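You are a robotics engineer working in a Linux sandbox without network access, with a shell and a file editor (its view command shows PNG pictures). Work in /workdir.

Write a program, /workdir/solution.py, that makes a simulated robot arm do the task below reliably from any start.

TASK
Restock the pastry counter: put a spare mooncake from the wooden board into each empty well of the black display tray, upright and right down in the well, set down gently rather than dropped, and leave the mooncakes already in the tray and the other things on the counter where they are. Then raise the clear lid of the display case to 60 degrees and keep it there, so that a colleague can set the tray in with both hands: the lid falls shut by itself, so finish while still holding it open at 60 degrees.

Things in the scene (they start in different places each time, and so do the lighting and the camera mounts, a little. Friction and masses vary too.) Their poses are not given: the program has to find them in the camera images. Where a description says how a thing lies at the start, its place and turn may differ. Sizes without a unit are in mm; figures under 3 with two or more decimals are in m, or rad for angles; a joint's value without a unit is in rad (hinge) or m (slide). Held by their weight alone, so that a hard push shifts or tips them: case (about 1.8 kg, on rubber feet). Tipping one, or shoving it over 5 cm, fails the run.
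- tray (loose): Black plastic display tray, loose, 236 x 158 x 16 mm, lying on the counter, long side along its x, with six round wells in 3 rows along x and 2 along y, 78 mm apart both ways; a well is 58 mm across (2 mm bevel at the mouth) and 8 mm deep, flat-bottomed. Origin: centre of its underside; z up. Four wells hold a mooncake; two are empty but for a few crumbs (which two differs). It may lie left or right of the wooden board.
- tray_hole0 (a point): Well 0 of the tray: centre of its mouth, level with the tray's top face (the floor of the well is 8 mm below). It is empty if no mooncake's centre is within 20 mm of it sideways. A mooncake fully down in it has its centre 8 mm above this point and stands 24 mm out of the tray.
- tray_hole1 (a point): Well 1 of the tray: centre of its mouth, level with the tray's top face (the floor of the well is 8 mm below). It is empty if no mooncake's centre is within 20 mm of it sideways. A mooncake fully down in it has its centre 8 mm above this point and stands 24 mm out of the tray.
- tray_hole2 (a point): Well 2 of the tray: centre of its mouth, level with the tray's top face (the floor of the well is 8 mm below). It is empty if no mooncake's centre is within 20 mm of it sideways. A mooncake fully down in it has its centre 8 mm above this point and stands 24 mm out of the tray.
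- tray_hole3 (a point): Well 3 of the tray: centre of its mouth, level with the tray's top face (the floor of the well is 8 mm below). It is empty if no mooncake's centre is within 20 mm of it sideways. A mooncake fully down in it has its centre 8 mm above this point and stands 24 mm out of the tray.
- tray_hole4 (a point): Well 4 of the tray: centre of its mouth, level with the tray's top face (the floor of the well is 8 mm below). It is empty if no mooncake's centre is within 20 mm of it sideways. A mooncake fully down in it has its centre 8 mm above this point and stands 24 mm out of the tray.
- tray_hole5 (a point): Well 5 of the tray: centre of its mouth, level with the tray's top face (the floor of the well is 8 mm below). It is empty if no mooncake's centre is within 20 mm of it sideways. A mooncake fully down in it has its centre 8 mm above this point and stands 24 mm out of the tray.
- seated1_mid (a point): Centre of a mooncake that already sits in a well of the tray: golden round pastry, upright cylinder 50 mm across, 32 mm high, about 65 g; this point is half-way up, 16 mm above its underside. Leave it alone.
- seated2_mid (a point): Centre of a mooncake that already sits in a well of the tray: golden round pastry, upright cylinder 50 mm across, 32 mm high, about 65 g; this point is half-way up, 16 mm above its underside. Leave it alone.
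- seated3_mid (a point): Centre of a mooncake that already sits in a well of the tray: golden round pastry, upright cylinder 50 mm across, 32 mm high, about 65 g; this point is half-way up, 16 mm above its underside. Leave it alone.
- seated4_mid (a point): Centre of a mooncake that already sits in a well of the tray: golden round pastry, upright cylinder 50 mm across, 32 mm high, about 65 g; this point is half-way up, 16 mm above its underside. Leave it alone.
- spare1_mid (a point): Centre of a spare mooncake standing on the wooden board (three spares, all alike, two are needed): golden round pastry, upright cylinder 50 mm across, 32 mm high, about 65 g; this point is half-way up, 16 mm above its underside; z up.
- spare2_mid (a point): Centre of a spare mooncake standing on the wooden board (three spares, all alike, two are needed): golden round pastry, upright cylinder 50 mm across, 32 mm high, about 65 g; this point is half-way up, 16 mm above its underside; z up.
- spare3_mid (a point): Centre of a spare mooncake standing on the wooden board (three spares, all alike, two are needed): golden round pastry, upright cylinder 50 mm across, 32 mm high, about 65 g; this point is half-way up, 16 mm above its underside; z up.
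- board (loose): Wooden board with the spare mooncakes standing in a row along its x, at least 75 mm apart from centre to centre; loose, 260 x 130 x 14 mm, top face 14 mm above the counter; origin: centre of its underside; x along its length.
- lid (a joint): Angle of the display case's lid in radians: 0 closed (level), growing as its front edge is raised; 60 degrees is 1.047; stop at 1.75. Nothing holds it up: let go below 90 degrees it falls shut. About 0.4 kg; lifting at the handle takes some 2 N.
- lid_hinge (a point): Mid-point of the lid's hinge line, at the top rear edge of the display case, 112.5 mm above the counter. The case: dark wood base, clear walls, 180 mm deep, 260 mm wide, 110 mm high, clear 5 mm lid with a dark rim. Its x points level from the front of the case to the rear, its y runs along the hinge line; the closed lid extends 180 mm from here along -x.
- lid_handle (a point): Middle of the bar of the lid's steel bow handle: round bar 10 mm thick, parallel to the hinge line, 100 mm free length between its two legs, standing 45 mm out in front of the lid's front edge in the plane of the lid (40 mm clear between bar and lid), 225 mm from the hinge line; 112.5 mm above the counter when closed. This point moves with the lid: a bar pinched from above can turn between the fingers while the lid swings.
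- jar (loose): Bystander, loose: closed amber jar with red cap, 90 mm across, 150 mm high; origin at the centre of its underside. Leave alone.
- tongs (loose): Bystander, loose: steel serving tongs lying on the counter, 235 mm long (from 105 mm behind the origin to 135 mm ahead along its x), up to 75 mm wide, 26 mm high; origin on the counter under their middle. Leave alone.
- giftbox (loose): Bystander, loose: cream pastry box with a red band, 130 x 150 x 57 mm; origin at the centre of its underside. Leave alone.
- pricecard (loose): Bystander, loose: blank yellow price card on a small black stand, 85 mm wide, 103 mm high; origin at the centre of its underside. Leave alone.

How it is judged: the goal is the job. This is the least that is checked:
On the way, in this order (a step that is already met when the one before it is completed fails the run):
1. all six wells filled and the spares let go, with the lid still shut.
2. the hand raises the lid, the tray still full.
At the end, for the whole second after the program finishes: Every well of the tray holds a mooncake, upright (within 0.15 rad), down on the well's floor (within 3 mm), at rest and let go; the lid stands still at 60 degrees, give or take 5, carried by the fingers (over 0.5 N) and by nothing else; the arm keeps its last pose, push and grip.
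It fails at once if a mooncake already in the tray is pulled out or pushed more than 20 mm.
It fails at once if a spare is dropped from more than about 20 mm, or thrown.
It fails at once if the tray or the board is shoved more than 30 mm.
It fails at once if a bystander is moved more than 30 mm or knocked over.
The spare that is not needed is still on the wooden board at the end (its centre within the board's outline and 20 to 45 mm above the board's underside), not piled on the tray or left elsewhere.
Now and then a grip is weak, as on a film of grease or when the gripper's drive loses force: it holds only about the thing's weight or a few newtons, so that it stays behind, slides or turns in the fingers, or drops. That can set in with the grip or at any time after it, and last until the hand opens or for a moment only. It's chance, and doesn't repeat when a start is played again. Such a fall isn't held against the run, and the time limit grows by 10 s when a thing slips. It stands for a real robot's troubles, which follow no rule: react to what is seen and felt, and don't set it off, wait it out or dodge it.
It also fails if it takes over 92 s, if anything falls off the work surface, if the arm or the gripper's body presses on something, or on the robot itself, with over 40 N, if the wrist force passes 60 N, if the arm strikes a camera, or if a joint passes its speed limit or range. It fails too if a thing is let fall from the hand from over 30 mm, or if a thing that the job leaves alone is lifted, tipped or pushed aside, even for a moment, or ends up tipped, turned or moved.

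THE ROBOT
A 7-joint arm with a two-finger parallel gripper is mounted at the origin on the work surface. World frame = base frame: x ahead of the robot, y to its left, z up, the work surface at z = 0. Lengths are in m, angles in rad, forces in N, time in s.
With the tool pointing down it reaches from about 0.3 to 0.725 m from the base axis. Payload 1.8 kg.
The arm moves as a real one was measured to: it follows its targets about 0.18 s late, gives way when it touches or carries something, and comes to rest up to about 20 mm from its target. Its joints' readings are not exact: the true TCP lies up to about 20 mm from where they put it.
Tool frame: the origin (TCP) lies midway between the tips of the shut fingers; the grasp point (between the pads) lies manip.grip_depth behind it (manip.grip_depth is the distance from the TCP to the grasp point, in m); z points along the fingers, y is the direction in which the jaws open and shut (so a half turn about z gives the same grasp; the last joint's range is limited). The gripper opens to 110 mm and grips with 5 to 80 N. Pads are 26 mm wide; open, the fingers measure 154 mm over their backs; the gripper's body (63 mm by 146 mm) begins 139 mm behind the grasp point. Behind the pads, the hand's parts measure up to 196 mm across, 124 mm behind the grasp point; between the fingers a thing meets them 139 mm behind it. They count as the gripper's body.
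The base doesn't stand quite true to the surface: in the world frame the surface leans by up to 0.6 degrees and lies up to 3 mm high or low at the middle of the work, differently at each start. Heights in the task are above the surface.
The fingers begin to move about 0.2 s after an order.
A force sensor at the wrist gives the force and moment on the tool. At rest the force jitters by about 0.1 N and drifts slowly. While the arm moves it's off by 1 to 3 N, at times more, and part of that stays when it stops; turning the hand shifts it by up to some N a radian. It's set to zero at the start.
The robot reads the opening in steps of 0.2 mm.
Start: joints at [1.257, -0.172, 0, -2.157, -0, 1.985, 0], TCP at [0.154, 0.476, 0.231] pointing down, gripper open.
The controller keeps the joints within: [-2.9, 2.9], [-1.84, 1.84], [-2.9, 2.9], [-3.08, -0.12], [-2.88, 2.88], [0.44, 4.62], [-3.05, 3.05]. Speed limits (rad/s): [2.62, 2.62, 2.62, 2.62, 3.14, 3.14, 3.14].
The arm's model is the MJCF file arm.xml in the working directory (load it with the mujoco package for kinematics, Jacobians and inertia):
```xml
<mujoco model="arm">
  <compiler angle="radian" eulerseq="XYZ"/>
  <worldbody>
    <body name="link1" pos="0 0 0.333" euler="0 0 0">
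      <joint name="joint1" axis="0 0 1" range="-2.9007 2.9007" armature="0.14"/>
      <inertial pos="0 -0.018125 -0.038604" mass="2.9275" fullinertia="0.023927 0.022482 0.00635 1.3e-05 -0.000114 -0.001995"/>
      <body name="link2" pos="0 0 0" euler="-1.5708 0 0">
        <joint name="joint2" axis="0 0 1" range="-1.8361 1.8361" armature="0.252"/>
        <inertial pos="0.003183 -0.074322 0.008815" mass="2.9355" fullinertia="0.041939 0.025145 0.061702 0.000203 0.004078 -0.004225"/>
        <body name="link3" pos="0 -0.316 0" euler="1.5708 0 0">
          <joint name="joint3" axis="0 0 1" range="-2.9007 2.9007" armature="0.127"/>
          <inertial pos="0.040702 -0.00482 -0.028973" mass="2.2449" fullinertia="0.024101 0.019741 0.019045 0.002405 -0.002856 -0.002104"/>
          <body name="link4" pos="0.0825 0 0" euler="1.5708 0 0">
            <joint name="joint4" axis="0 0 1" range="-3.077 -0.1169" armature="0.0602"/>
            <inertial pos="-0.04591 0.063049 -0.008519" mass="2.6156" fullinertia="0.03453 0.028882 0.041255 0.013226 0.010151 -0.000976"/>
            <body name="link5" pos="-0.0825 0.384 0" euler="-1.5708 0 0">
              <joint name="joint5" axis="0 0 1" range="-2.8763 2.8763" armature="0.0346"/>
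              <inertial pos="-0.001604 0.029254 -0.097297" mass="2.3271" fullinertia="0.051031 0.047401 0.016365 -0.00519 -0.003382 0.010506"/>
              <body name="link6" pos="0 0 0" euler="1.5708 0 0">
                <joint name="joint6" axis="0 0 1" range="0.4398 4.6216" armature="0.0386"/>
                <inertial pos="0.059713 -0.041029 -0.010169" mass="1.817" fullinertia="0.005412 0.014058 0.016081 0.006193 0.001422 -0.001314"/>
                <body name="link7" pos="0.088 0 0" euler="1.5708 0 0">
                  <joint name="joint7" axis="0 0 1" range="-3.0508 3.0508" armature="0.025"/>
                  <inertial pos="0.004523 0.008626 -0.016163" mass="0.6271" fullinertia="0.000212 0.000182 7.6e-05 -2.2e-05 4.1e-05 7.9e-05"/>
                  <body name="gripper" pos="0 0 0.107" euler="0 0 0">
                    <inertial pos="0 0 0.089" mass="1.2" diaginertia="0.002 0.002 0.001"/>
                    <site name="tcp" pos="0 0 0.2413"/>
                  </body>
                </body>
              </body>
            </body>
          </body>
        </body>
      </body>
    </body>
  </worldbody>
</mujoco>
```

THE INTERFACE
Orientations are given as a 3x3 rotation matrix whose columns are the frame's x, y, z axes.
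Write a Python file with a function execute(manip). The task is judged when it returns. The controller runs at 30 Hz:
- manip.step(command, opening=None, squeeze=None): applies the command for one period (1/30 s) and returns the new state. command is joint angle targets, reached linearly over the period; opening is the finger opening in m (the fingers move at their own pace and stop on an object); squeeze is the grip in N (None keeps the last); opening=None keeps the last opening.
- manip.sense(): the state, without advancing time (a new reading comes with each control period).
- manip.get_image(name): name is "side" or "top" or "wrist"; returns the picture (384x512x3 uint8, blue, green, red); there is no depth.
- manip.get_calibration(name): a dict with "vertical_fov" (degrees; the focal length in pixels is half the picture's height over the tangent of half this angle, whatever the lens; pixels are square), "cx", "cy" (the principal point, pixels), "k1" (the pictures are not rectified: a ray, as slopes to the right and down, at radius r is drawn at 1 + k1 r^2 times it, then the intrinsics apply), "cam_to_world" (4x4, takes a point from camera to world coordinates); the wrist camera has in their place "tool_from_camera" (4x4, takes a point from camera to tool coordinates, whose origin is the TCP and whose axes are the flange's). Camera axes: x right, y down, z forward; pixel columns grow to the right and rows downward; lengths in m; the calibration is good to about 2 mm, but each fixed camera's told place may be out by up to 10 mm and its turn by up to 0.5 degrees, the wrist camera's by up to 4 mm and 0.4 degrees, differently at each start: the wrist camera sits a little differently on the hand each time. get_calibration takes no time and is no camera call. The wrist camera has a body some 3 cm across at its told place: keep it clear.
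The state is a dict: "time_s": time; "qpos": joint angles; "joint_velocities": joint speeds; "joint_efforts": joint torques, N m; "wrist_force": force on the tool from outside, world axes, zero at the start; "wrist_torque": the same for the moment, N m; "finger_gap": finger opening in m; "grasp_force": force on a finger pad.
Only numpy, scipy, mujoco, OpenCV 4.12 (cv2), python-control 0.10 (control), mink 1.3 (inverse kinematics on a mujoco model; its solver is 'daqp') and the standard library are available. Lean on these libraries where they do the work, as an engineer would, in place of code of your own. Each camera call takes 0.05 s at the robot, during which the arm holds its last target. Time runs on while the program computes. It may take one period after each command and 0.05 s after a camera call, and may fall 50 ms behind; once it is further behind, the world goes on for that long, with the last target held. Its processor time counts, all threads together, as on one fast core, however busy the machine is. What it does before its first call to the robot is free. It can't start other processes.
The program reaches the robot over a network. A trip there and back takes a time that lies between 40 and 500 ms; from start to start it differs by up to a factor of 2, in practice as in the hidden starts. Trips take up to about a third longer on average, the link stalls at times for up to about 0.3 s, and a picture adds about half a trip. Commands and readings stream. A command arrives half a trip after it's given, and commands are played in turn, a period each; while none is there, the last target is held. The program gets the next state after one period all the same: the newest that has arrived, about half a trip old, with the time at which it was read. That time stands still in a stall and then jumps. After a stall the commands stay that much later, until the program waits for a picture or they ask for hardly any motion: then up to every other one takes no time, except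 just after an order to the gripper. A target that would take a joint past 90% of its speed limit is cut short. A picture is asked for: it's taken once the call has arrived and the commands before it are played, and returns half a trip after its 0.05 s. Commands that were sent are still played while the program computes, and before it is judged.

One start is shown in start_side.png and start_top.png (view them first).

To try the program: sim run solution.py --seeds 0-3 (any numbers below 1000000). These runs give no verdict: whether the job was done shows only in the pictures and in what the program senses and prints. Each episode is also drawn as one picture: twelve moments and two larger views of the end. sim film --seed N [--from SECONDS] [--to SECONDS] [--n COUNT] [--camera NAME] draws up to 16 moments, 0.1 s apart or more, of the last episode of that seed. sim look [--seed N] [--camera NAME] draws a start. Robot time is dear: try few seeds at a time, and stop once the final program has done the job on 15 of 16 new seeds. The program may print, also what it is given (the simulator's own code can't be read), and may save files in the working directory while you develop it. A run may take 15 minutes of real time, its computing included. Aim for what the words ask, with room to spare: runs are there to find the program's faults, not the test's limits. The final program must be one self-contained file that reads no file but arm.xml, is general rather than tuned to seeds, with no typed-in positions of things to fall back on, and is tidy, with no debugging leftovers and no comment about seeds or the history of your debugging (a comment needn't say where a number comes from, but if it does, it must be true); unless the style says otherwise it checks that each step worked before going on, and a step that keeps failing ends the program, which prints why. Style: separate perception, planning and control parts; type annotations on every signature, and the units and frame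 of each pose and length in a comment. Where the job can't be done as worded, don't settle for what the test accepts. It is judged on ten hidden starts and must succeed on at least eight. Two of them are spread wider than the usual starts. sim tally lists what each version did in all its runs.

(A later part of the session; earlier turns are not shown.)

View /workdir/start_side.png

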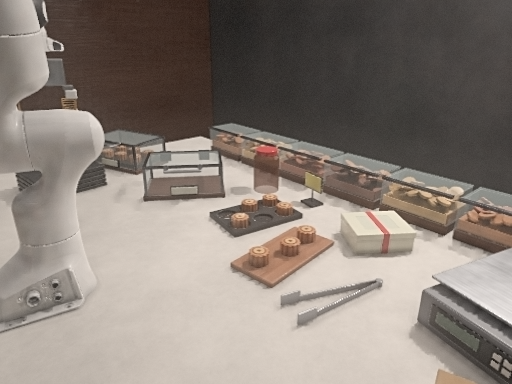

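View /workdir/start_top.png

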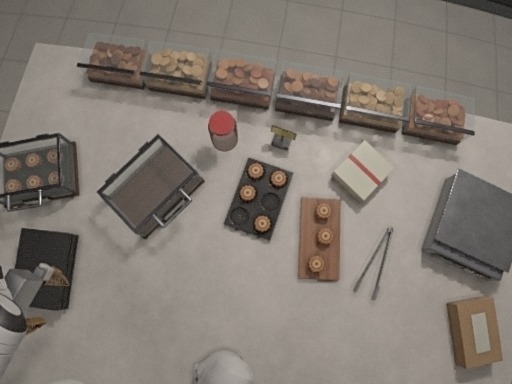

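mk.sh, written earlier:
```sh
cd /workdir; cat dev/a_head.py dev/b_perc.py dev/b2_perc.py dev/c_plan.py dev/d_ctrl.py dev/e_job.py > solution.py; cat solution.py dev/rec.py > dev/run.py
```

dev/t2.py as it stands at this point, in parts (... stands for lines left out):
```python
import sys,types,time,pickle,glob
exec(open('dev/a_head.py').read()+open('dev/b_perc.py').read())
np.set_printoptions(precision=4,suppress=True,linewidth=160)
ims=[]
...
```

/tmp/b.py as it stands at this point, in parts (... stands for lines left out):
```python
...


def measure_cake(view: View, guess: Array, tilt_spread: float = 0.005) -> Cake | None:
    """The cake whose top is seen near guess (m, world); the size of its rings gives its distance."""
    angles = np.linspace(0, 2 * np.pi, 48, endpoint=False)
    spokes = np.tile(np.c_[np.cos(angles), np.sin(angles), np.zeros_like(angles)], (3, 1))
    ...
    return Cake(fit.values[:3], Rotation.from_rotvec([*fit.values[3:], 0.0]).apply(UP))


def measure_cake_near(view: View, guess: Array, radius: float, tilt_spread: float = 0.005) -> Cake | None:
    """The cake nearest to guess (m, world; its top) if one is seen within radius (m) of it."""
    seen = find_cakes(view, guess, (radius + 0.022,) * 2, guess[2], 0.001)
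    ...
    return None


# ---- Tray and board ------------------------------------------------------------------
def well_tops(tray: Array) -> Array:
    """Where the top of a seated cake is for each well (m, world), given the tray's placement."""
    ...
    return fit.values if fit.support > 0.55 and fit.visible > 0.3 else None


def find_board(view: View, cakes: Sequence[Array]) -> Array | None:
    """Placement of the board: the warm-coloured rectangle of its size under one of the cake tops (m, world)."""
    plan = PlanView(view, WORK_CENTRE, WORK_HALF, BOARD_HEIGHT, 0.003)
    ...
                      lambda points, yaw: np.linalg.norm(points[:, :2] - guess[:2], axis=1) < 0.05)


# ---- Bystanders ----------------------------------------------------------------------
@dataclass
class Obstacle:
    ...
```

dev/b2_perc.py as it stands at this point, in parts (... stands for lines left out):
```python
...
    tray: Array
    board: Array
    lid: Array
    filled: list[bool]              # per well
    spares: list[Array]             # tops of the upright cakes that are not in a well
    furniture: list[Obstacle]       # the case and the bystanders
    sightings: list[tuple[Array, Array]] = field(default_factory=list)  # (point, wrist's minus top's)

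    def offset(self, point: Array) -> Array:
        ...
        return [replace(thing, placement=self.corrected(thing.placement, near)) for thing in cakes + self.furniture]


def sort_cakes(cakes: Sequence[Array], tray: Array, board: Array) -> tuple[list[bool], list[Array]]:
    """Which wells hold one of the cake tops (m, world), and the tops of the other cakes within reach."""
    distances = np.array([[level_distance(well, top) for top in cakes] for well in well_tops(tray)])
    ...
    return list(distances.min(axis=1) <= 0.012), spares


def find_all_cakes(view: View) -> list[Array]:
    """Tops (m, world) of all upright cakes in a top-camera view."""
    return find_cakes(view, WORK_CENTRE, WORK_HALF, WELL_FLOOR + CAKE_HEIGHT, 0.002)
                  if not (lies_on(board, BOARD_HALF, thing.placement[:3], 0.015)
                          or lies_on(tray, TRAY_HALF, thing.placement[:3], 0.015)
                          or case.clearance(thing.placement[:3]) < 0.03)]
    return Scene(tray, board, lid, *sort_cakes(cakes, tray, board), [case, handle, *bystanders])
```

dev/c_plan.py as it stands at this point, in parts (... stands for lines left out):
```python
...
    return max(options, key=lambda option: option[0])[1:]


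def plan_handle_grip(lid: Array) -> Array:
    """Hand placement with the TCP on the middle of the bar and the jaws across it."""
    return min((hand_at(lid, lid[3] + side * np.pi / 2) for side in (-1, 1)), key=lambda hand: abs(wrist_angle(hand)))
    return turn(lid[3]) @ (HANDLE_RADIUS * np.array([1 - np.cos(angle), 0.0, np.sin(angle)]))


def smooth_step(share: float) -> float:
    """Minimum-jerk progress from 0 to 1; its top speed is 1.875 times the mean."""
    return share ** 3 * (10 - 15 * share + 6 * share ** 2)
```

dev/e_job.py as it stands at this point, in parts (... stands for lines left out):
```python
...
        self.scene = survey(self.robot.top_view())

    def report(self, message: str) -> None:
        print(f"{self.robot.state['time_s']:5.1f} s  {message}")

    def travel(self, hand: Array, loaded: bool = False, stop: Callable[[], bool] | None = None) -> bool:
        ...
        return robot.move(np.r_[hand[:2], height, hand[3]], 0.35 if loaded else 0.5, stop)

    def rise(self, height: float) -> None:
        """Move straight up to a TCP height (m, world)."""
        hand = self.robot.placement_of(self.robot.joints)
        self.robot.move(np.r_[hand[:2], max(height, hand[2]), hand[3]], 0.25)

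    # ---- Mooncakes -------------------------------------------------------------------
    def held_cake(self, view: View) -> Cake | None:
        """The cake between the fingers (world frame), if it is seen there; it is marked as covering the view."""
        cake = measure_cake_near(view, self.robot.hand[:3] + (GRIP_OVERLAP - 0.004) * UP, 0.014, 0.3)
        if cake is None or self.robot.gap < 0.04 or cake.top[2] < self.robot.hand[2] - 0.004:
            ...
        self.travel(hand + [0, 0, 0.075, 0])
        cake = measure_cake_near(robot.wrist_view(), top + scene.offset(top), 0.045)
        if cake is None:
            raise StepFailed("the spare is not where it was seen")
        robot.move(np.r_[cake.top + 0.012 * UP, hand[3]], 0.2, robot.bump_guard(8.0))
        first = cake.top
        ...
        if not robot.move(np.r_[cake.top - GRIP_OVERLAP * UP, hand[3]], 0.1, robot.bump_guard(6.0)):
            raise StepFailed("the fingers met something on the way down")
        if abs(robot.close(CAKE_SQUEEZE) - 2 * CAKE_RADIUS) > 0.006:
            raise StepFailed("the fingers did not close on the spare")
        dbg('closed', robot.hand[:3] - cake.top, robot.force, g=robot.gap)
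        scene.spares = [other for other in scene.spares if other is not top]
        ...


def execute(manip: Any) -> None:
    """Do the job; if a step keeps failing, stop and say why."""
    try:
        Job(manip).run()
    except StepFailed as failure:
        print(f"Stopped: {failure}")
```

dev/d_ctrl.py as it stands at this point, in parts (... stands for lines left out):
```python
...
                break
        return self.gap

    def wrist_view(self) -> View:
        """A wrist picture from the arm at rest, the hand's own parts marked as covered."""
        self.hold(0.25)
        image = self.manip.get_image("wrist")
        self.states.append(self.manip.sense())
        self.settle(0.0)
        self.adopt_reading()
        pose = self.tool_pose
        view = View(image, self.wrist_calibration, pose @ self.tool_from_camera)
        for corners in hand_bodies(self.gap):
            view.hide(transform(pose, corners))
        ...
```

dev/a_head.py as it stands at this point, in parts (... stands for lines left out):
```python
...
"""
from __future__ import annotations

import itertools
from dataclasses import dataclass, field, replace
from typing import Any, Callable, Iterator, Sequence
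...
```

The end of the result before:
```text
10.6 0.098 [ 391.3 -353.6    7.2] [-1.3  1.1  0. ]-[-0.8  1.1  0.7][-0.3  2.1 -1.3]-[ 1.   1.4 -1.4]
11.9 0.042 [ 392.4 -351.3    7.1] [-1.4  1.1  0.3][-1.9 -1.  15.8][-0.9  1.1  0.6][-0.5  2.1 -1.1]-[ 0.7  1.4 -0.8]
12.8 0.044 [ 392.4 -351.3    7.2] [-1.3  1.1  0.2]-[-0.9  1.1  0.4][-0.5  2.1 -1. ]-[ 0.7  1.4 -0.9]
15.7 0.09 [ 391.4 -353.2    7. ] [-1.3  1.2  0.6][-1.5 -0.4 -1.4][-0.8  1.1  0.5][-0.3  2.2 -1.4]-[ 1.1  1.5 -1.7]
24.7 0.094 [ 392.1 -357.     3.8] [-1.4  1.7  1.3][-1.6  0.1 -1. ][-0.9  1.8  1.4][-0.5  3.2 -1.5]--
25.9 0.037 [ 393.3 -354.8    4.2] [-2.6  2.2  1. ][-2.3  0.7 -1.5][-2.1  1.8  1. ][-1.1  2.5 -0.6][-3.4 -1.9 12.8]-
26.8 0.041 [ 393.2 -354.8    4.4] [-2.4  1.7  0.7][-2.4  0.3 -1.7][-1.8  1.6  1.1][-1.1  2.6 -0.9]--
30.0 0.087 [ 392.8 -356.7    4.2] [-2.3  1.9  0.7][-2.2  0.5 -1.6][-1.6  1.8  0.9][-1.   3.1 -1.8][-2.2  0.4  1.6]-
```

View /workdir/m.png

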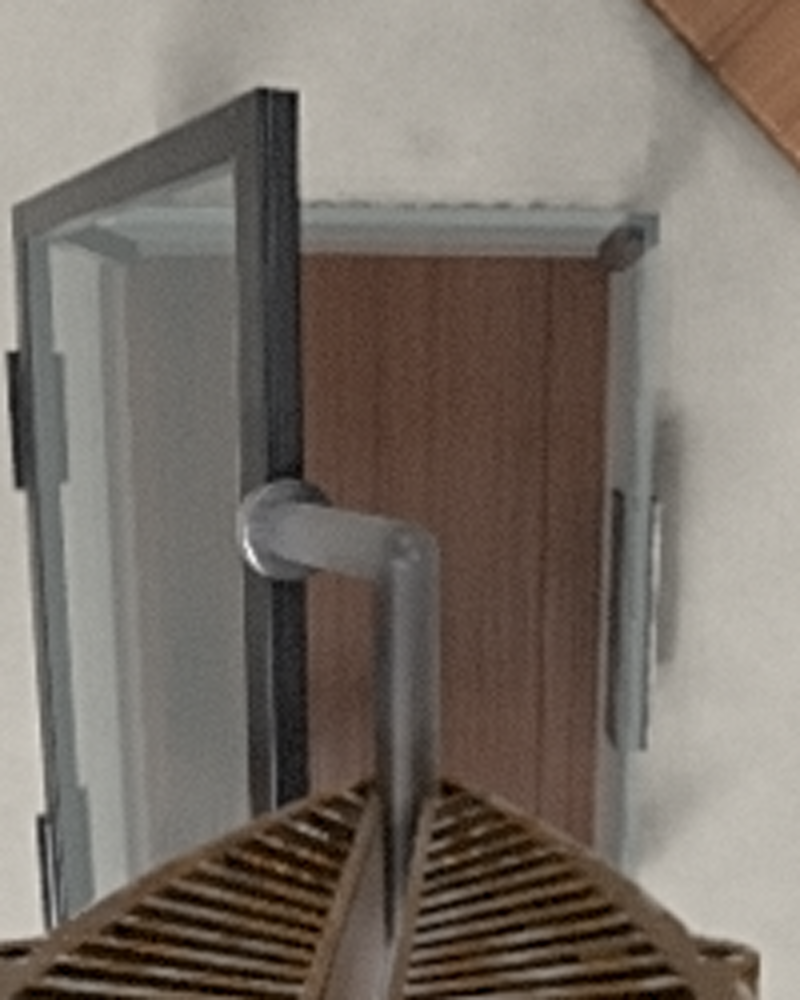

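```bash
cd /workdir; python - <<'E'
s=open('dev/b_perc.py').read()
s=s.replace('''def find_board(view''','''def measure_well_top(view: View, tray: Array, well: int, seated: Sequence[int]) -> Array:
    """Where a cake's top belongs (m, world) for a well, levelled with the cakes seen in the seated wells."""
    tops, eye = well_tops(tray), view.pose[:3, 3]
    rows, rises = [[0.15, 0.0, 0.0], [0.0, 0.025, 0.0], [0.0, 0.0, 0.025]], [0.0] * 3    # prior: no rise, no lean
    for top in tops[list(seated)]:
        cake = measure_cake(view, top) if view.sees(view.project(top[None]))[0] else None
        if cake is not None and np.abs(cake.top - top).max() < 0.007:
            rows.append([1.0, *(top - tops[well])[:2]])
            rises.append(cake.top[2] - top[2])
    rise = np.linalg.lstsq(np.array(rows), np.array(rises), rcond=None)[0][0]
    return tops[well] + rise * (eye - tops[well]) / (eye - tops[well])[2]


def find_board(view''')
s=s.replace('''# ---- Bystanders''','''def measure_lid_angle(view: View, lid: Array, guess: float) -> float | None:
    """The raised lid's angle (rad), if it is seen from above near guess (rad); lid is its placement when shut."""
    face, front, rear = 0.0035, LID_FRONT, HANDLE_RADIUS
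    half, inner = LID_HALF_WIDTH, LID_HALF_WIDTH - LID_RIM
    edges = [straight_edge((front, -half, -face), (front, half, -face), (0, 0, -1), 1, 30),
             straight_edge((front + LID_RIM, -inner, face), (front + LID_RIM, inner, face), (0, 0, 1), 0, 30),
             straight_edge((rear, -half, face), (rear, half, face), (0, 0, 1), 1, 30)]
    for side in (-1, 1):
        edges += [straight_edge((front, side * half, face), (rear, side * half, face), (0, side, 0), 1, 20),
                  straight_edge((front, side * half, -face), (front, side * half, face), (0, side, 0), 1, 3)]
    points, normals, signs = join(edges)
    hinge = np.array([HANDLE_RADIUS, 0.0, 0.0])

    def model(values: Array) -> Outline:
        swing = Rotation.from_rotvec([0.0, values[4], 0.0])
        return to_world(values, swing.apply(points - hinge) + hinge), swing.apply(normals) @ turn(values[3]).T, signs

    fit = fit_outline(view, model, np.r_[lid, guess], [0.005, 0.005, 0.003, 0.02, 0.08], (10, 5, 2.5, 1.5))
    return float(fit.values[4]) if fit.support > 0.7 else None


# ---- Bystanders''')
s=s.replace('''# ---- Tray and board''','''def find_lumps(view: View, centre: Array, half: Sequence[float], pitch: float, ignored: Sequence[Array],
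               earlier: View | None = None) -> list[Array]:
    """Placements (yaw along the longer side) of pastry-coloured things of a cake's size in an area (m, world).

    Left out are those at the ignored points (m, world) and those that an earlier view shows as well.
    """
    plan = PlanView(view, centre, half, centre[2], pitch)
    warmth = cv2.GaussianBlur(plan.draw(view.warmth), (0, 0), 1.0)
    mask = (warmth > 0.2) & view.sees(plan.pixels)
    if earlier is not None:
        mask &= warmth - cv2.GaussianBlur(plan.draw(earlier.warmth), (0, 0), 1.0) > 0.12
    for point in ignored:
        mask &= np.linalg.norm(plan.pixels - view.project(point), axis=2) > 0.031 * view.focal / (view.pose[2, 3] - point[2])
    brush = cv2.getStructuringElement(cv2.MORPH_ELLIPSE, (round(0.007 / pitch) * 2 + 1,) * 2)
    mask = cv2.morphologyEx(mask.astype(np.uint8), cv2.MORPH_OPEN, brush)
    lumps = []
    for contour in cv2.findContours(mask, cv2.RETR_EXTERNAL, cv2.CHAIN_APPROX_SIMPLE)[0]:
        (column, row), size, degrees = cv2.minAreaRect(contour)
        if min(size) * pitch > 0.022 and 0.038 < max(size) * pitch < 0.075:
            lumps.append(np.r_[plan.point(column, row), np.radians(degrees + (90 if size[0] < size[1] else 0))])
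    return lumps


# ---- Tray and board''')
open('dev/b_perc.py','w').write(s)

s=open('dev/b2_perc.py').read()
a=s.index("def sort_cakes"); b=s.index("def find_all_cakes")
s=s[:a].rstrip('\n')+'''

    def floor_under(self, point: Array) -> float:
        """Height (m above the counter) of the board, the tray or the counter under a world point (m)."""
        if lies_on(self.board, BOARD_HALF, point):
            return BOARD_HEIGHT
        return TRAY_HEIGHT if lies_on(self.tray, TRAY_HALF, point) else 0.0

    def sort_cakes(self, view: View, cakes: Sequence[Array]) -> None:
        """Take the cake tops seen (m, world) as seated ones or, if within reach, as spares."""
        self.spares = []
        for top in cakes:
            if np.linalg.norm(well_tops(self.tray)[self.filled] - top, axis=1).min(initial=1.0) < 0.012:
                continue
            if np.hypot(*top[:2]) < REACH[1] or lies_on(self.board, BOARD_HALF, top):
                ray = top - view.pose[:3, 3]
                self.spares.append(top + ray * (self.floor_under(top) + CAKE_HEIGHT - top[2]) / ray[2])

    def well_under(self, top: Array) -> int | None:
        """The well that a cake with this top (m, world) is in or nearly in."""
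        distances = [level_distance(top, spot) for spot in well_tops(self.tray)]
        return int(np.argmin(distances)) if min(distances) < 0.014 else None


'''+s[b:]
s=s.replace("""    return Scene(tray, board, lid, *sort_cakes(cakes, tray, board), [case, handle, *bystanders])
""","""    filled = [any(level_distance(spot, top) < 0.02 for top in cakes) for spot in well_tops(tray)]
    scene = Scene(tray, board, lid, filled, [case, handle, *bystanders])
    scene.sort_cakes(view, cakes)
    scene.spares = [top for top in scene.spares if lies_on(board, BOARD_HALF, top)]
    return scene
""")
s=s.replace("""    filled: list[bool]              # per well
    spares: list[Array]             # tops of the upright cakes that are not in a well
    furniture: list[Obstacle]       # the case and the bystanders
""","""    filled: list[bool]              # per well: known to hold a properly seated cake
    furniture: list[Obstacle]       # the case and the bystanders
    spares: list[Array] = field(default_factory=list)   # tops of all other upright cakes
""")
open('dev/b2_perc.py','w').write(s)

s=open('dev/c_plan.py').read()
s=s.replace('''def plan_handle_grip''','''def plan_setting_aside(scene: Scene, start: Array) -> tuple[Array, Array]:
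    """A free place on the board for a cake now at hand placement start: where its top will be (m), and the hand."""
    spots = to_world(scene.board, np.array([[x, 0.0, BOARD_HEIGHT + CAKE_HEIGHT] for x in np.linspace(-0.09, 0.09, 13)]))
    room = np.array([min([0.08] + [level_distance(spot, top) for top in scene.spares]) for spot in spots])
    return plan_picking(scene, spots[room > room.max() - 0.005], start)


def plan_parking(start: Array) -> Array:
    """A hand placement beside the base, on the side of placement start, that leaves the top camera's view free."""
    heading = np.copysign(1.3, bearing(start))
    return np.r_[turn(heading) @ [0.34, 0.0, 0.23], heading - wrist_angle(start)]


def plan_handle_grip''')
s=s.replace('''def smooth_step''','''def lid_angle_at(lid: Array, travel: Array) -> float:
    """The lid's angle (rad) once the jaws, which fix the bar's level position, have moved by travel (m, world)."""
    return float(np.arccos(np.clip(1 - travel @ turn(lid[3])[:, 0] / HANDLE_RADIUS, -1.0, 1.0)))


def smooth_step''')
open('dev/c_plan.py','w').write(s)
E
cat > dev/e_job.py <<'E'
# ======================================================================================
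# The job
# ======================================================================================
CAKE_SQUEEZE, BAR_SQUEEZE = 20.0, 18.0      # N
LID_PUSH = 2.2              # N along the bar's arc: the lid's weight and the bar's drag in the pads
EMPTY_GAP = 0.022           # m: shut fingers that are closer than this hold no cake
BAR_GAP = (0.004, 0.014)    # m: shut fingers this far apart hold the bar
MOST_FAILURES = 5           # for the tray and for the lid each


class Job:
    """Fills the wells, then raises the lid, checking each step and mending what went wrong."""

    def __init__(self, manip: Any) -> None:
        self.robot, self.grip_depth = Robot(manip), float(manip.grip_depth)
        self.first_view = self.robot.top_view()
        self.scene = survey(self.first_view)
        self.lumps: list[Array] = []    # placements (top camera) of cakes lying overturned off the board
        self.stale = False              # a cake may be somewhere else than the scene has it

    def run(self) -> None:
        self.persist(self.restock, self.free_hand)
        self.report("the tray is full")
        self.persist(self.open_lid, self.leave_handle)

    def persist(self, work: Callable[[], None], mend: Callable[[], None]) -> None:
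        """Do some work, mending and going on after each failure until there have been too many."""
        for failures in range(1, MOST_FAILURES + 1):
            try:
                return work()
            except StepFailed as failure:
                self.report(str(failure))
                mend()
                if failures == MOST_FAILURES:
                    raise StepFailed(f"{failures} failures, the last: {failure}") from failure

    def report(self, message: str) -> None:
        print(f"{self.robot.state['time_s']:5.1f} s  {message}")

    # ---- Getting about ---------------------------------------------------------------
    def travel(self, hand: Array, loaded: bool = False) -> None:
        """Go to a hand placement or above it, over whatever is in the way; if loaded, watch the grip."""
        robot = self.robot
        start = robot.placement_of(robot.joints)
        opening = robot.gap if loaded else max(robot.gap, robot.opening)
        height = travel_height(start, hand, opening, self.scene.obstacles(hand), loaded)
        if start[2] < height - 0.008:
            self.rise(height)
        if not robot.move(np.r_[hand[:2], height, hand[3]], 0.35 if loaded else 0.5, lambda: loaded and robot.gap < EMPTY_GAP):
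            raise StepFailed("the spare slipped out on the way")

    def rise(self, height: float) -> None:
        """Move straight up to a TCP height (m, world)."""
        hand = self.robot.placement_of(self.robot.joints)
        if hand[2] < height:
            self.robot.move(np.r_[hand[:2], height, hand[3]], 0.25)

    def descend(self, hand: Array, speed: float) -> None:
        """Move down to a hand placement at a top speed (m/s), expecting to touch nothing."""
        if not self.robot.move(hand, speed, self.robot.bump_guard(7.0)):
            raise StepFailed("the hand met something on the way down")

    def touch_down(self, hand: Array) -> bool:
        """Lower the held cake slowly, at most to a hand placement; whether it was felt to land."""
        robot, before = self.robot, self.robot.force[2]
        robot.move(hand, 0.035, lambda: robot.force[2] - before > 2.5)
        robot.settle()
        robot.adopt_reading()
        return bool(robot.force[2] - before > 1.0)

    # ---- Mooncakes -------------------------------------------------------------------
    def restock(self) -> None:
        """Fill the empty wells, using up fallen cakes before those on the board."""
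        scene = self.scene
        while True:
            if self.stale:
                self.look_again()
            if self.lumps:
                self.pick_overturned(self.lumps.pop())
                self.set_aside(upright=False)
                continue
            if all(scene.filled):
                return
            if not scene.spares:
                self.stale = True
                raise StepFailed("no upright spare is in sight")
            strays = [top for top in scene.spares if not lies_on(scene.board, BOARD_HALF, top, -0.012)]
            well = scene.filled.index(False)
            held = self.pick(*plan_picking(scene, strays or scene.spares, plan_placing(scene, well)))
            if held is not None:
                self.place(well)

    def look_again(self) -> None:
        """Move the arm aside and find where the loose cakes are now."""
        scene = self.scene
        self.travel(plan_parking(self.robot.hand))
        self.robot.hold(0.2)
        view = self.robot.top_view()
        cakes = find_all_cakes(view)
        scene.sort_cakes(view, cakes)
        lumps = find_lumps(view, np.r_[WORK_CENTRE, CAKE_RADIUS], WORK_HALF, 0.002, cakes, self.first_view)
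        self.lumps = [lump for lump in lumps if REACH[0] < np.hypot(*lump[:2]) < REACH[1]
                      and not lies_on(scene.board, BOARD_HALF, lump[:3])]
        self.stale = False
        self.report(f"looked again: {len(scene.spares)} loose cakes upright, {len(self.lumps)} overturned")

    def free_hand(self) -> None:
        """After a failure: put down what is still in the hand, and open it above the cakes."""
        robot = self.robot
        robot.settle()
        robot.adopt_reading()
        self.rise(CARRY_HEIGHT + self.scene.offset(robot.hand)[2])
        if robot.opening == 0.0 and robot.gap > EMPTY_GAP:
            self.stale = True
            with contextlib.suppress(StepFailed):
                self.set_aside(upright=True)
        if robot.opening > 0.0 or robot.gap < EMPTY_GAP:
            robot.opening = CAKE_OPENING

    def sight_spare(self, view: View, top: Array) -> Cake:
        """The loose cake that the top camera saw at top (m), in a wrist view."""
        scene = self.scene
        guess, on_tray = top + scene.offset(top), lies_on(scene.tray, TRAY_HALF, top, CAKE_RADIUS)
        known = any(level_distance(point, top) < 0.1 for point, _ in scene.sightings)
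        seated = well_tops(scene.corrected(scene.tray, top))[scene.filled]
        for lift in (0.0, 0.025) if on_tray else (0.0,):    # it may be lying on the seated ones
            for cake in measure_cakes_near(view, guess + lift * UP, 0.025 if known else 0.045, 0.3):
                if np.linalg.norm(seated - cake.top, axis=1).min(initial=1.0) > 0.025:
                    return cake
        self.stale = True
        raise StepFailed("the spare is not where it was seen")

    def held_cake(self, view: View) -> Cake | None:
        """The cake between the fingers (world frame), if it is seen there; it is marked as covering the view."""
        tcp = self.robot.hand[:3]
        cake = next(measure_cakes_near(view, tcp + (GRIP_OVERLAP - 0.004) * UP, 0.014, 0.3), None)
        if cake is None or self.robot.gap < EMPTY_GAP or cake.top[2] < tcp[2] - 0.004:
            return None
        rim = (CAKE_RADIUS + 0.002) * np.array([turn(angle)[:, 0] for angle in np.linspace(0, 2 * np.pi, 16)])
        view.hide(np.vstack([cake.top + rim, cake.bottom + rim]))
        return cake

    def pick(self, top: Array, hand: Array) -> Cake | None:
        """Lift the cake seen at top (m) with a hand placed as planned; None if it proves to be seated in a well."""
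        robot, scene = self.robot, self.scene
        robot.opening = CAKE_OPENING
        self.travel(hand + [0.0, 0.0, 0.08, 0.0])
        view, well = robot.wrist_view(), scene.well_under(top)
        if well is not None and not scene.filled[well] and self.is_seated(view, well, scene.corrected(scene.tray, top), 0.044):
            scene.filled[well], scene.spares = True, [other for other in scene.spares if other is not top]
            return None
        cake = self.sight_spare(view, top)
        self.descend(np.r_[cake.top + 0.016 * UP, hand[3]], 0.2)
        first = cake.top
        cake = next(measure_cakes_near(robot.wrist_view(), cake.top, 0.012, 0.3), cake)
        if lies_on(scene.board, BOARD_HALF, top, -CAKE_RADIUS) or not scene.sightings:
            scene.sightings.append((top, cake.top - top))
        middle = (cake.top + cake.bottom) / 2
        dbg('pick', cake.top - top, cake.top - first, cake.axis)
        self.descend(np.r_[middle + (CAKE_HEIGHT / 2 - GRIP_OVERLAP) * UP, hand[3]], 0.1)
        gap = robot.close(CAKE_SQUEEZE)
        robot.adopt_reading()
        dbg('closed', robot.hand[:3] - cake.top, g=gap)
        if abs(gap - 2 * CAKE_RADIUS) > 0.008:
            robot.open_to(CAKE_OPENING)
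            raise StepFailed("the fingers did not close on the spare")
        self.rise(max(CARRY_HEIGHT + scene.offset(top)[2], cake.top[2] + 0.025))
        held = self.held_cake(robot.wrist_view())
        if held is None and robot.gap < EMPTY_GAP:
            raise StepFailed("the spare slipped and stayed behind")
        scene.spares = [other for other in scene.spares if other is not top]
        if held is not None: dbg('held', held.top - robot.hand[:3], held.axis)
        if held is None or held.tilt > 0.15 or held.top[2] < robot.hand[2] + 0.010:
            raise StepFailed("the spare is askew or low in the fingers")
        return held

    def pick_overturned(self, lump: Array) -> None:
        """Lift a cake that lies on its side or upside down at a top-camera placement."""
        robot, scene = self.robot, self.scene
        self.stale, robot.opening = True, FULL_OPENING
        floor = scene.floor_under(lump[:3]) + scene.offset(lump)[2]
        spot = np.r_[(lump[:3] + scene.offset(lump))[:2], floor + CAKE_RADIUS]
        hand = hand_at(spot + 0.09 * UP, bearing(spot))
        hand[:2] -= (turn(hand[3]) @ (robot.tool_from_camera[:3, 3] * [1, -1, 0]))[:2]     # the camera right above it
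        self.travel(hand)
        view = robot.wrist_view()
        seen = find_lumps(view, spot, (0.07, 0.07), 0.001, find_cakes(view, spot, (0.11, 0.11), floor + CAKE_HEIGHT, 0.002))
        found = min(seen, key=lambda other: level_distance(other, spot), default=scene.corrected(lump, lump))
        hand = plan_rescue(scene, np.r_[found[:2], floor + 0.012, found[3]])
        robot.opening = CAKE_OPENING + 0.008
        self.travel(hand + [0.0, 0.0, 0.07, 0.0])
        self.descend(hand, 0.08)
        gap = robot.close(CAKE_SQUEEZE)
        robot.adopt_reading()
        if gap < EMPTY_GAP:
            raise StepFailed("the fingers did not close on the overturned cake")
        self.rise(CARRY_HEIGHT + 0.01 + scene.offset(lump)[2])

    def set_aside(self, upright: bool) -> None:
        """Put the held cake down on a free part of the board; if it is upright it is a spare again."""
        robot, scene = self.robot, self.scene
        top, hand = plan_setting_aside(scene, robot.hand)
        floor = BOARD_HEIGHT + scene.offset(top)[2]
        self.travel(np.r_[hand[:2], floor + CARRY_HEIGHT, hand[3]], loaded=True)
        robot.move(np.r_[hand[:2], floor + 0.045, hand[3]], 0.12, robot.bump_guard(5.0))
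        robot.settle()
        self.touch_down(np.r_[hand[:2], floor + 0.002, hand[3]])
        self.stale = robot.gap < EMPTY_GAP
        robot.open_to(CAKE_OPENING)
        self.rise(floor + CARRY_HEIGHT)
        if upright and not self.stale:
            scene.spares.append(top)

    def place(self, well: int) -> None:
        """Carry the held cake to a well, seat it, let go and check it."""
        robot, scene = self.robot, self.scene
        spot, hand, self.stale = well_tops(scene.tray)[well], plan_placing(scene, well), True
        self.travel(np.r_[hand[:2], CARRY_HEIGHT + scene.offset(spot)[2], hand[3]], loaded=True)
        tray, goal = self.seat(well)
        robot.open_to(RELEASE_OPENING)
        self.rise(goal[2] + 0.04)
        if not self.is_seated(robot.wrist_view(), well, tray, 0.004):
            raise StepFailed(f"the cake is not properly down in well {well}")
        scene.filled[well], self.stale = True, False
        self.report(f"well {well} is filled")

    def seat(self, well: int) -> tuple[Array, Array]:
        """Steer the held cake down into a well; returns the tray's placement and the cake's top (m, world)."""
        robot, scene = self.robot, self.scene
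        spot = well_tops(scene.tray)[well]
        tray, radius, height_spread, tolerance = scene.corrected(scene.tray, spot), 0.044, 0.02, 0.0015
        for _ in range(7):
            view = robot.wrist_view()
            held = self.held_cake(view)
            if held is None or held.tilt > 0.25:
                raise StepFailed("the spare slipped over the tray")
            tray = measure_tray(view, tray, radius, height_spread)
            if tray is None:
                raise StepFailed("the tray cannot be made out")
            goal = measure_well_top(view, tray, well, np.flatnonzero(scene.filled))
            scene.sightings.append((spot, goal - spot))
            radius, height_spread, tolerance = 0.004, 0.003, tolerance + 0.0003
            error = goal - CAKE_HEIGHT * UP - held.bottom
            seated = robot.hand + np.r_[error, 0.0]
            dbg('place', goal - spot, error, held.top - robot.hand[:3], held.axis, goal - well_tops(tray)[well])
            if np.hypot(*error[:2]) > tolerance or error[2] < -0.03:
                self.descend(seated + [0.0, 0.0, 0.019, 0.0], 0.15)
                continue
            landed = self.touch_down(seated - [0.0, 0.0, 0.004, 0.0]) or self.touch_down(seated - [0.0, 0.0, 0.007, 0.0])
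            dbg('seat', robot.hand[:3] - seated[:3], l=landed)
            if robot.hand[2] < seated[2] + 0.004:
                return tray, goal
            self.report("the cake stands on the well's rim")
            self.rise(seated[2] + 0.019)
        raise StepFailed(f"the spare does not go into well {well}")

    def is_seated(self, view: View, well: int, guess: Array, radius: float) -> bool:
        """Whether a wrist view shows a cake right down in a well of the tray, itself within radius (m) of guess."""
        tray = measure_tray(view, guess, radius, 0.003 + radius / 3)
        if tray is None:
            return False
        goal = measure_well_top(view, tray, well, np.flatnonzero(self.scene.filled))
        cake = next(measure_cakes_near(view, goal, 0.012, 0.1), None)
        if cake is not None: dbg('after', cake.top - goal, cake.axis)
        return (cake is not None and level_distance(cake.top, goal) < 0.007
                and cake.top[2] - goal[2] < 0.0025 and cake.tilt < 0.12)

    # ---- The lid ---------------------------------------------------------------------
    def holds_bar(self) -> bool:
        return self.robot.opening == 0.0 and BAR_GAP[0] < self.robot.gap < BAR_GAP[1]

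    def grip_handle(self) -> Array:
        """Pinch the bar of the shut lid from above; returns the lid's placement (joint readings' frame)."""
        robot, scene = self.robot, self.scene
        robot.opening = FULL_OPENING
        lid = scene.corrected(scene.lid, scene.lid)
        self.travel(plan_handle_grip(lid) + [0.0, 0.0, 0.10, 0.0])
        view = robot.wrist_view()
        fit = measure_lid(view, find_lid_near(view, lid, lid[2] + np.linspace(-0.02, 0.02, 5), 0.002), (4, 2, 1.5), 0.02)
        dbg('lid1', fit.values - scene.lid, s=fit.support)
        scene.sightings.append((scene.lid[:3], (fit.values - scene.lid)[:3]))
        if fit.support < 0.5:
            raise StepFailed("the handle cannot be made out")
        lid, robot.opening = fit.values, BAR_OPENING
        self.descend(plan_handle_grip(lid) + [0.0, 0.0, 0.025, 0.0], 0.15)
        fit = measure_lid(robot.wrist_view(), lid, (5, 2, 1.5), 0.002)
        dbg('lid2', fit.values - lid, s=fit.support)
        if fit.support > 0.5 and level_distance(fit.values, lid) < 0.006:
            lid = fit.values
        self.descend(plan_handle_grip(lid) - [0.0, 0.0, self.grip_depth + 0.002, 0.0], 0.1)
        robot.close(BAR_SQUEEZE)
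        robot.settle(0.1)
        robot.adopt_reading()
        dbg('bar', to_local(lid, robot.hand[:3]), robot.force / 1e3, g=robot.gap)
        if not self.holds_bar():
            robot.open_to(BAR_OPENING)
            raise StepFailed("the fingers did not close on the bar")
        return lid

    def swing(self, lid: Array, grip: Array, start: float, end: float) -> None:
        """Take the bar, gripped shut at hand placement grip, along its arc between two lid angles (rad)."""
        robot = self.robot

        def path(share: float) -> Array:
            angle = start + share * (end - start)
            along = turn(lid[3]) @ [np.sin(angle), 0.0, np.cos(angle)]
            robot.push = LID_PUSH * min(1.0, angle / 0.02) * along
            return grip + np.r_[bar_travel(lid, angle), 0.0]

        strained = robot.bump_guard(12.0)
        robot.follow(path, max(0.7, 3.5 * np.sqrt(abs(end - start))), lambda: not self.holds_bar() or strained())
        robot.settle()
        if not self.holds_bar():
            raise StepFailed("the bar slipped out of the fingers")

    def open_lid(self) -> None:
        """Raise the lid to its goal and see that it stays there; a poor grip is taken back down."""
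        robot = self.robot
        lid = self.grip_handle()
        grip, commanded, change = robot.hand, 0.0, LID_GOAL
        for _ in range(4):
            self.swing(lid, grip, commanded, commanded + change)
            commanded += change
            view = robot.wrist_view(relax=False)
            travel = (robot.hand - grip)[:3]
            felt = lid_angle_at(lid, travel)
            seen = measure_lid_angle(view, lid, felt)
            angle = felt if seen is None else (felt + seen) / 2
            depth = lid[2] + bar_travel(lid, felt)[2] - robot.hand[2]
            dbg('up', [depth], robot.force / 1e3, felt=np.degrees(felt), seen=seen and np.degrees(seen), g=robot.gap)
            if not self.holds_bar():
                raise StepFailed("the bar slipped out of the fingers")
            if depth < 0.006:
                break
            change = float(np.clip(LID_GOAL - angle, -0.3, 0.3))
            if abs(change) < np.radians(1.5):
                self.report(f"holding the lid at {np.degrees(angle):.1f} degrees")
                return
        self.swing(lid, grip, commanded, 0.0)
        robot.open_to(BAR_OPENING)
        raise StepFailed("the lid could not be held securely at its angle")

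    def leave_handle(self) -> None:
        """After a failure: lift the empty hand clear of the lid."""
        robot = self.robot
        robot.push = np.zeros(3)
        robot.settle()
        robot.adopt_reading()
        robot.opening = BAR_OPENING
        self.rise(self.scene.corrected(self.scene.lid, self.scene.lid)[2] + 0.10)


def dbg(name, *v, **k):
    print('   ', name, *[(np.asarray(x) * 1e3).round(1) for x in v], *[f'{a}={b if b is None else round(float(b),4)}' for a,b in k.items()])


def execute(manip: Any) -> None:
    """Do the job; if a step keeps failing, stop and say why."""
    try:
        Job(manip).run()
    except StepFailed as failure:
        print(f"Stopped: {failure}")
E
python - <<'E'
import re
s=open('/workdir/dev/b_perc.py').read()
a=s.index("def measure_cake_near"); b=s.index("def find_lumps")
s=s[:a]+'''def measure_cakes_near(view: View, guess: Array, radius: float, tilt_spread: float) -> Iterator[Cake]:
    """The cakes with their tops within about radius (m) of guess (m, world), nearest first."""
    seen = find_cakes(view, guess, (radius + 0.022,) * 2, guess[2], 0.001)
    for top in sorted(seen, key=lambda point: level_distance(point, guess)):
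        cake = measure_cake(view, top, tilt_spread)
        if cake is not None:
            yield cake


'''+s[b:]
s=s.replace('''"""The cake whose top is seen near guess (m, world); the size of its rings gives its distance."""''','''"""The cake whose top is seen near guess (m, world), expected to lean by about tilt_spread (rad).

    The size of its rings gives its distance.
    """''')
open('/workdir/dev/b_perc.py','w').write(s)
s=open('/workdir/dev/c_plan.py').read()
s=s.replace('''def plan_parking''','''def plan_rescue(scene: Scene, lump: Array) -> Array:
    """Hand placement on an overturned cake's placement: jaws across its narrow side, or as nearly as there is room."""
    obstacles = scene.obstacles(lump)
    hands = [hand_at(lump, lump[3] + angle) for angle in np.arange(16) * np.pi / 8]
    return max((hand for hand in hands if abs(wrist_angle(hand)) < WRIST_RANGE),
               key=lambda hand: (min(hand_clearance(hand, CAKE_OPENING, obstacles), 0.01)
                                 - 0.004 * abs(wrap(hand[3] - lump[3], np.pi)) - 0.0005 * abs(wrist_angle(hand))))


def plan_parking''')
open('/workdir/dev/c_plan.py','w').write(s)
s=open('/workdir/dev/d_ctrl.py').read()
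s=s.replace('''    def wrist_view(self) -> View:
        """A wrist picture from the arm at rest, the hand's own parts marked as covered."""''','''    def wrist_view(self, relax: bool = True) -> View:
        """A wrist picture from the arm at rest, the hand marked as covering it; relax adopts the arm's place."""''').replace('''        self.settle(0.0)
        self.adopt_reading()
''','''        self.settle(0.0)
        if relax:
            self.adopt_reading()
''')
open('/workdir/dev/d_ctrl.py','w').write(s)
E
sed -i 's/^import itertools/import contextlib\nimport itertools/' dev/a_head.py; sh dev/mk.sh; sim run dev/run.py --seeds 1-4
```

```text
seed 1: ran (51.74 s, 1.15 s of it while the program computed)
  peaks (forces smoothed over 0.04 s; joint_speed as a share of its limit): {'wrist_N': 5.79, 'joint_speed': 0.6}
  printed:
        pick [ 17.3 -21.3   5. ] [-2.7  4.1 -0.9] [-21.7  -1.9 999.8]
        closed [ -0.4  -0.1 -18.8] g=0.0476
        held [-0.8  0.7 19.9] [-17.1  20.9 999.6]
        place [  9.4 -29.3   3.5] [ -7.3  -9.3 -87.7] [ 0.7  0.8 19.6] [ 22.8  12.3 999.7] [-0.1 -0.1  0.7]
        place [  9.1 -26.1   3.8] [  1.5   2.3 -17.8] [ 0.6  0.8 20. ] [ 22.4  18.8 999.6] [-0.3 -0.2  1. ]
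        place [  8.9 -26.2   4.5] [  1.4  -1.6 -17.1] [ 0.6  0.8 19.8] [ 22.6  17.8 999.6] [-0.5 -0.3  1.8]
        seat [-1.2  1.1  3.2] l=1.0
        after [-2.8  1.1  3.1] [  -5.8    0.2 1000. ]
     16.8 s  the cake is not properly down in well 1
     20.8 s  looked again: 3 loose cakes upright, 0 overturned
        after [-2.7  1.5  1.6] [ -3.1  13.9 999.9]
        pick [ 18.1 -20.7   4.6] [-0.9  1.8 -0.3] [-25.4  31.8 999.2]
        closed [ -0.7  -1.  -18.5] g=0.0476
        held [ 0.5  2.5 19.2] [ -5.6  14.9 999.9]
        place [  9.1 -29.3   7.5] [ -1.3  -5.3 -63.4] [ 1.6  1.9 19.2] [ -5.6  21.3 999.8] [0.5 0.3 2. ]
        place [  9.5 -27.4   7.6] [  1.7   0.7 -17.8] [ 1.7  1.9 19.2] [  0.6  17.6 999.8] [0.6 0.3 2.1]
        seat [-0.7  1.  -1. ] l=1.0
        after [-0.7  0.9 -0.9] [  3.7  23.6 999.7]
     38.6 s  well 3 is filled
     38.6 s  the tray is full
        lid1 [ 22.9 -16.1   6.4   7.7] s=0.8599
        lid2 [ 0.1  1.9 -0.8 14.8] s=0.7208
        bar [  0.5  -0.3 -20. ] [-0.6  0.6 -0.3] g=0.0073
        up [15.4] [ 0.4 -2.6  1.2] felt=60.0987 seen=None g=0.0073
     50.3 s  holding the lid at 60.1 degrees
    REC 313980
seed 2: ran (42.73 s, 1.28 s of it while the program computed)
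  peaks (forces smoothed over 0.04 s; joint_speed as a share of its limit): {'wrist_N': 5.68, 'joint_speed': 0.54}
  printed:
        pick [ 2.9 -9.3  6.5] [-1.8  2.8  0.4] [-24.8  13.  999.6]
        closed [ -1.2  -1.5 -18.2] g=0.0474
        held [-1.4  1.1 17.6] [-29.   -8.4 999.5]
        place [ -2.8 -14.8   1.9] [ -5.3  -7.4 -70.6] [-0.4  1.6 18.2] [-22.6  29.  999.3] [ 0.   0.5 -2.3]
        place [ -2.2 -12.7   2.6] [  2.1   0.8 -18.1] [-0.4  1.6 18.2] [-24.2  24.  999.4] [ 0.   0.4 -1.2]
        place [ -2.2 -12.6   2.2] [  0.6   0.  -19.4] [-0.4  1.6 18.2] [-27.1  28.  999.2] [ 0.1  0.5 -1.8]
        seat [-1.3  0.6  1.2] l=1.0
        after [-1.9  0.9  1.3] [ -6.   17.  999.8]
     15.8 s  well 2 is filled
        pick [ 1.9 -9.4  5. ] [-0.5  2.   0.2] [-12.9  27.9 999.5]
        closed [ -1.3  -1.7 -18.2] g=0.0476
        held [-0.5  2.9 18.5] [-23.3  18.5 999.6]
        place [ -2.2 -13.4   2.1] [  0.8  -4.3 -66.2] [-0.6  3.1 18.1] [-25.   21.2 999.5] [ 0.1  0.8 -3.2]
        place [ -1.2 -11.3   2.4] [  2.4   1.  -19. ] [-0.7  3.  18.3] [-22.4  23.  999.5] [ 0.1  0.9 -2.7]
        place [ -1.2 -11.4   2.5] [  1.6   0.2 -18.8] [-0.7  3.  18.4] [-22.2  26.4 999.4] [ 0.1  0.8 -2.6]
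        seat [-1.7  0.1  0.5] l=1.0
        after [-2.2  0.6  0.3] [  1.2  31.5 999.5]
     29.5 s  well 4 is filled
     29.5 s  the tray is full
        lid1 [  9.3 -10.1  12.1   3. ] s=0.7176
        lid2 [-1.3  0.3 -1.2 -0. ] s=0.7208
        bar [ -0.6  -1.8 -20.3] [ 0.4  1.8 -1.2] g=0.0073
        up [13.7] [-1.9 -2.9  1.8] felt=58.97 seen=58.2095 g=0.0073
     41.3 s  holding the lid at 58.6 degrees
    REC 303195
seed 3: ran (42.09 s, 1.05 s of it while the program computed)
  peaks (forces smoothed over 0.04 s; joint_speed as a share of its limit): {'wrist_N': 6.78, 'joint_speed': 0.63}
  printed:
        pick [ 9.1 -3.7  1.5] [-0.9  3.6 -0.7] [-33.6  11.5 999.4]
        closed [ -2.   -0.9 -17.7] g=0.0476
        held [ 1.7  2.6 18.2] [-39.8  -3.5 999.2]
        place [ 5.2 -9.2  1.4] [ -6.   -8.5 -65.2] [ 2.5  1.8 18.1] [-29.6   8.5 999.5] [0.4 0.2 1.6]
        place [ 5.8 -7.3  1.9] [  3.9   0.  -18.8] [ 2.5  1.8 18. ] [-29.2   1.7 999.6] [0.5 0.2 1.9]
        place [ 5.8 -7.3  1.8] [  1.9  -1.5 -19.1] [ 2.4  1.8 18. ] [-27.2  -1.2 999.6] [0.4 0.2 1.7]
        place [ 5.8 -7.3  2. ] [  2.4  -0.6 -18.7] [ 2.4  1.8 17.9] [-26.8   2.8 999.6] [0.5 0.2 1.9]
        seat [-3.1  1.1  0.5] l=1.0
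        after [-3.5  0.6  0.5] [ -6.4  11.3 999.9]
     15.9 s  well 3 is filled
        pick [ 9.6 -2.3  1.8] [-0.8  2.   0.3] [-45.5   2.2 999. ]
        closed [ -1.4  -1.8 -17.5] g=0.0476
        held [ 0.6  3.3 17.5] [-37.2   4.5 999.3]
        place [ 4.3 -9.6  0.6] [ -3.   -5.  -66.2] [ 2.6  2.  17.5] [-16.6  14.2 999.8] [-0.5 -0.2 -2. ]
        place [ 5.2 -7.9  1.1] [  3.6   0.1 -18.5] [ 2.7  2.  17.6] [-14.2   8.4 999.9] [-0.4 -0.1 -1.6]
        place [ 5.1 -7.9  1. ] [  2.3  -0.6 -18.6] [ 2.6  2.  17.5] [-18.1  15.2 999.7] [-0.4 -0.2 -1.7]
        seat [-2.7  0.9 -0.5] l=1.0
        after [-3.2  0.2 -0.4] [  -7.1    0.  1000. ]
     29.5 s  well 5 is filled
     29.5 s  the tray is full
        lid1 [15.1 -2.6  8.4  0.8] s=0.7588
        lid2 [-1.4  1.7 -0.1 -4. ] s=0.7763
        bar [ -0.2  -0.  -19.6] [ 0.9  0.5 -1.6] g=0.0073
        up [13.2] [-1.  -2.9  1.7] felt=59.2026 seen=None g=0.0073
     40.6 s  holding the lid at 59.2 degrees
    REC 321972
seed 4: ran (41.26 s, 1.45 s of it while the program computed)
  peaks (forces smoothed over 0.04 s; joint_speed as a share of its limit): {'wrist_N': 5.6, 'joint_speed': 0.61}
  printed:
        pick [ 16.8 -12.8   8.9] [-1.3  2.5 -0.4] [-25.1  16.  999.6]
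        closed [ -0.3  -0.4 -18.8] g=0.0476
        held [-0.7  0.3 19.2] [-24.8  17.6 999.5]
        place [ 13.5 -15.4  10.2] [ -1.8  -3.2 -64.3] [-0.6  0.7 18.6] [  1.1  17.4 999.8] [-0.2  0.3 -1.4]
        place [ 13.4 -13.2  10.1] [  0.9   1.5 -18.9] [-0.5  0.7 18.9] [ -1.1  20.  999.8] [-0.2  0.4 -1.4]
        seat [-0.6 -0.4 -0.8] l=1.0
        after [-0.9 -0.4 -0.9] [ -5.    9.6 999.9]
     14.3 s  well 1 is filled
        pick [16.3 -9.5  8.4] [-0.7  1.8  0.7] [-23.2   8.2 999.7]
        closed [ -0.3  -0.7 -18.4] g=0.0474
        held [-1.1  0.5 18.5] [-14.9   9.9 999.8]
        place [ 13.5 -15.8   8.7] [  1.1  -3.  -66.8] [-0.9  0.9 18.4] [ -8.6  17.6 999.8] [-0.2  0.5 -2.5]
        place [ 13.6 -14.   10.1] [  1.3   0.8 -16.3] [-0.9  0.9 18.1] [ -6.5  11.2 999.9] [-0.1  0.3 -1. ]
        seat [-0.7  0.6 -0.6] l=1.0
        after [-0.8  0.5 -0.5] [  -1.7    3.1 1000. ]
     26.1 s  well 3 is filled
     26.1 s  the tray is full
        lid1 [22.6 -9.9 13.3 11.4] s=0.892
        lid2 [-0.5 -1.7 -1.  10.9] s=0.7389
        bar [ -0.5  -0.4 -20.9] [ 0.9  1.1 -1.6] g=0.0073
        up [16.8] [-0.5 -2.1  1.3] felt=59.7994 seen=None g=0.0073
     39.8 s  holding the lid at 59.8 degrees
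    REC 327483
seed 1 drawn, picture: /workdir/pics/film_29_1.png
seed 2 drawn, picture: /workdir/pics/film_29_2.png
seed 3 drawn, picture: /workdir/pics/film_29_3.png
seed 4 drawn, picture: /workdir/pics/film_29_4.png
4 run
```

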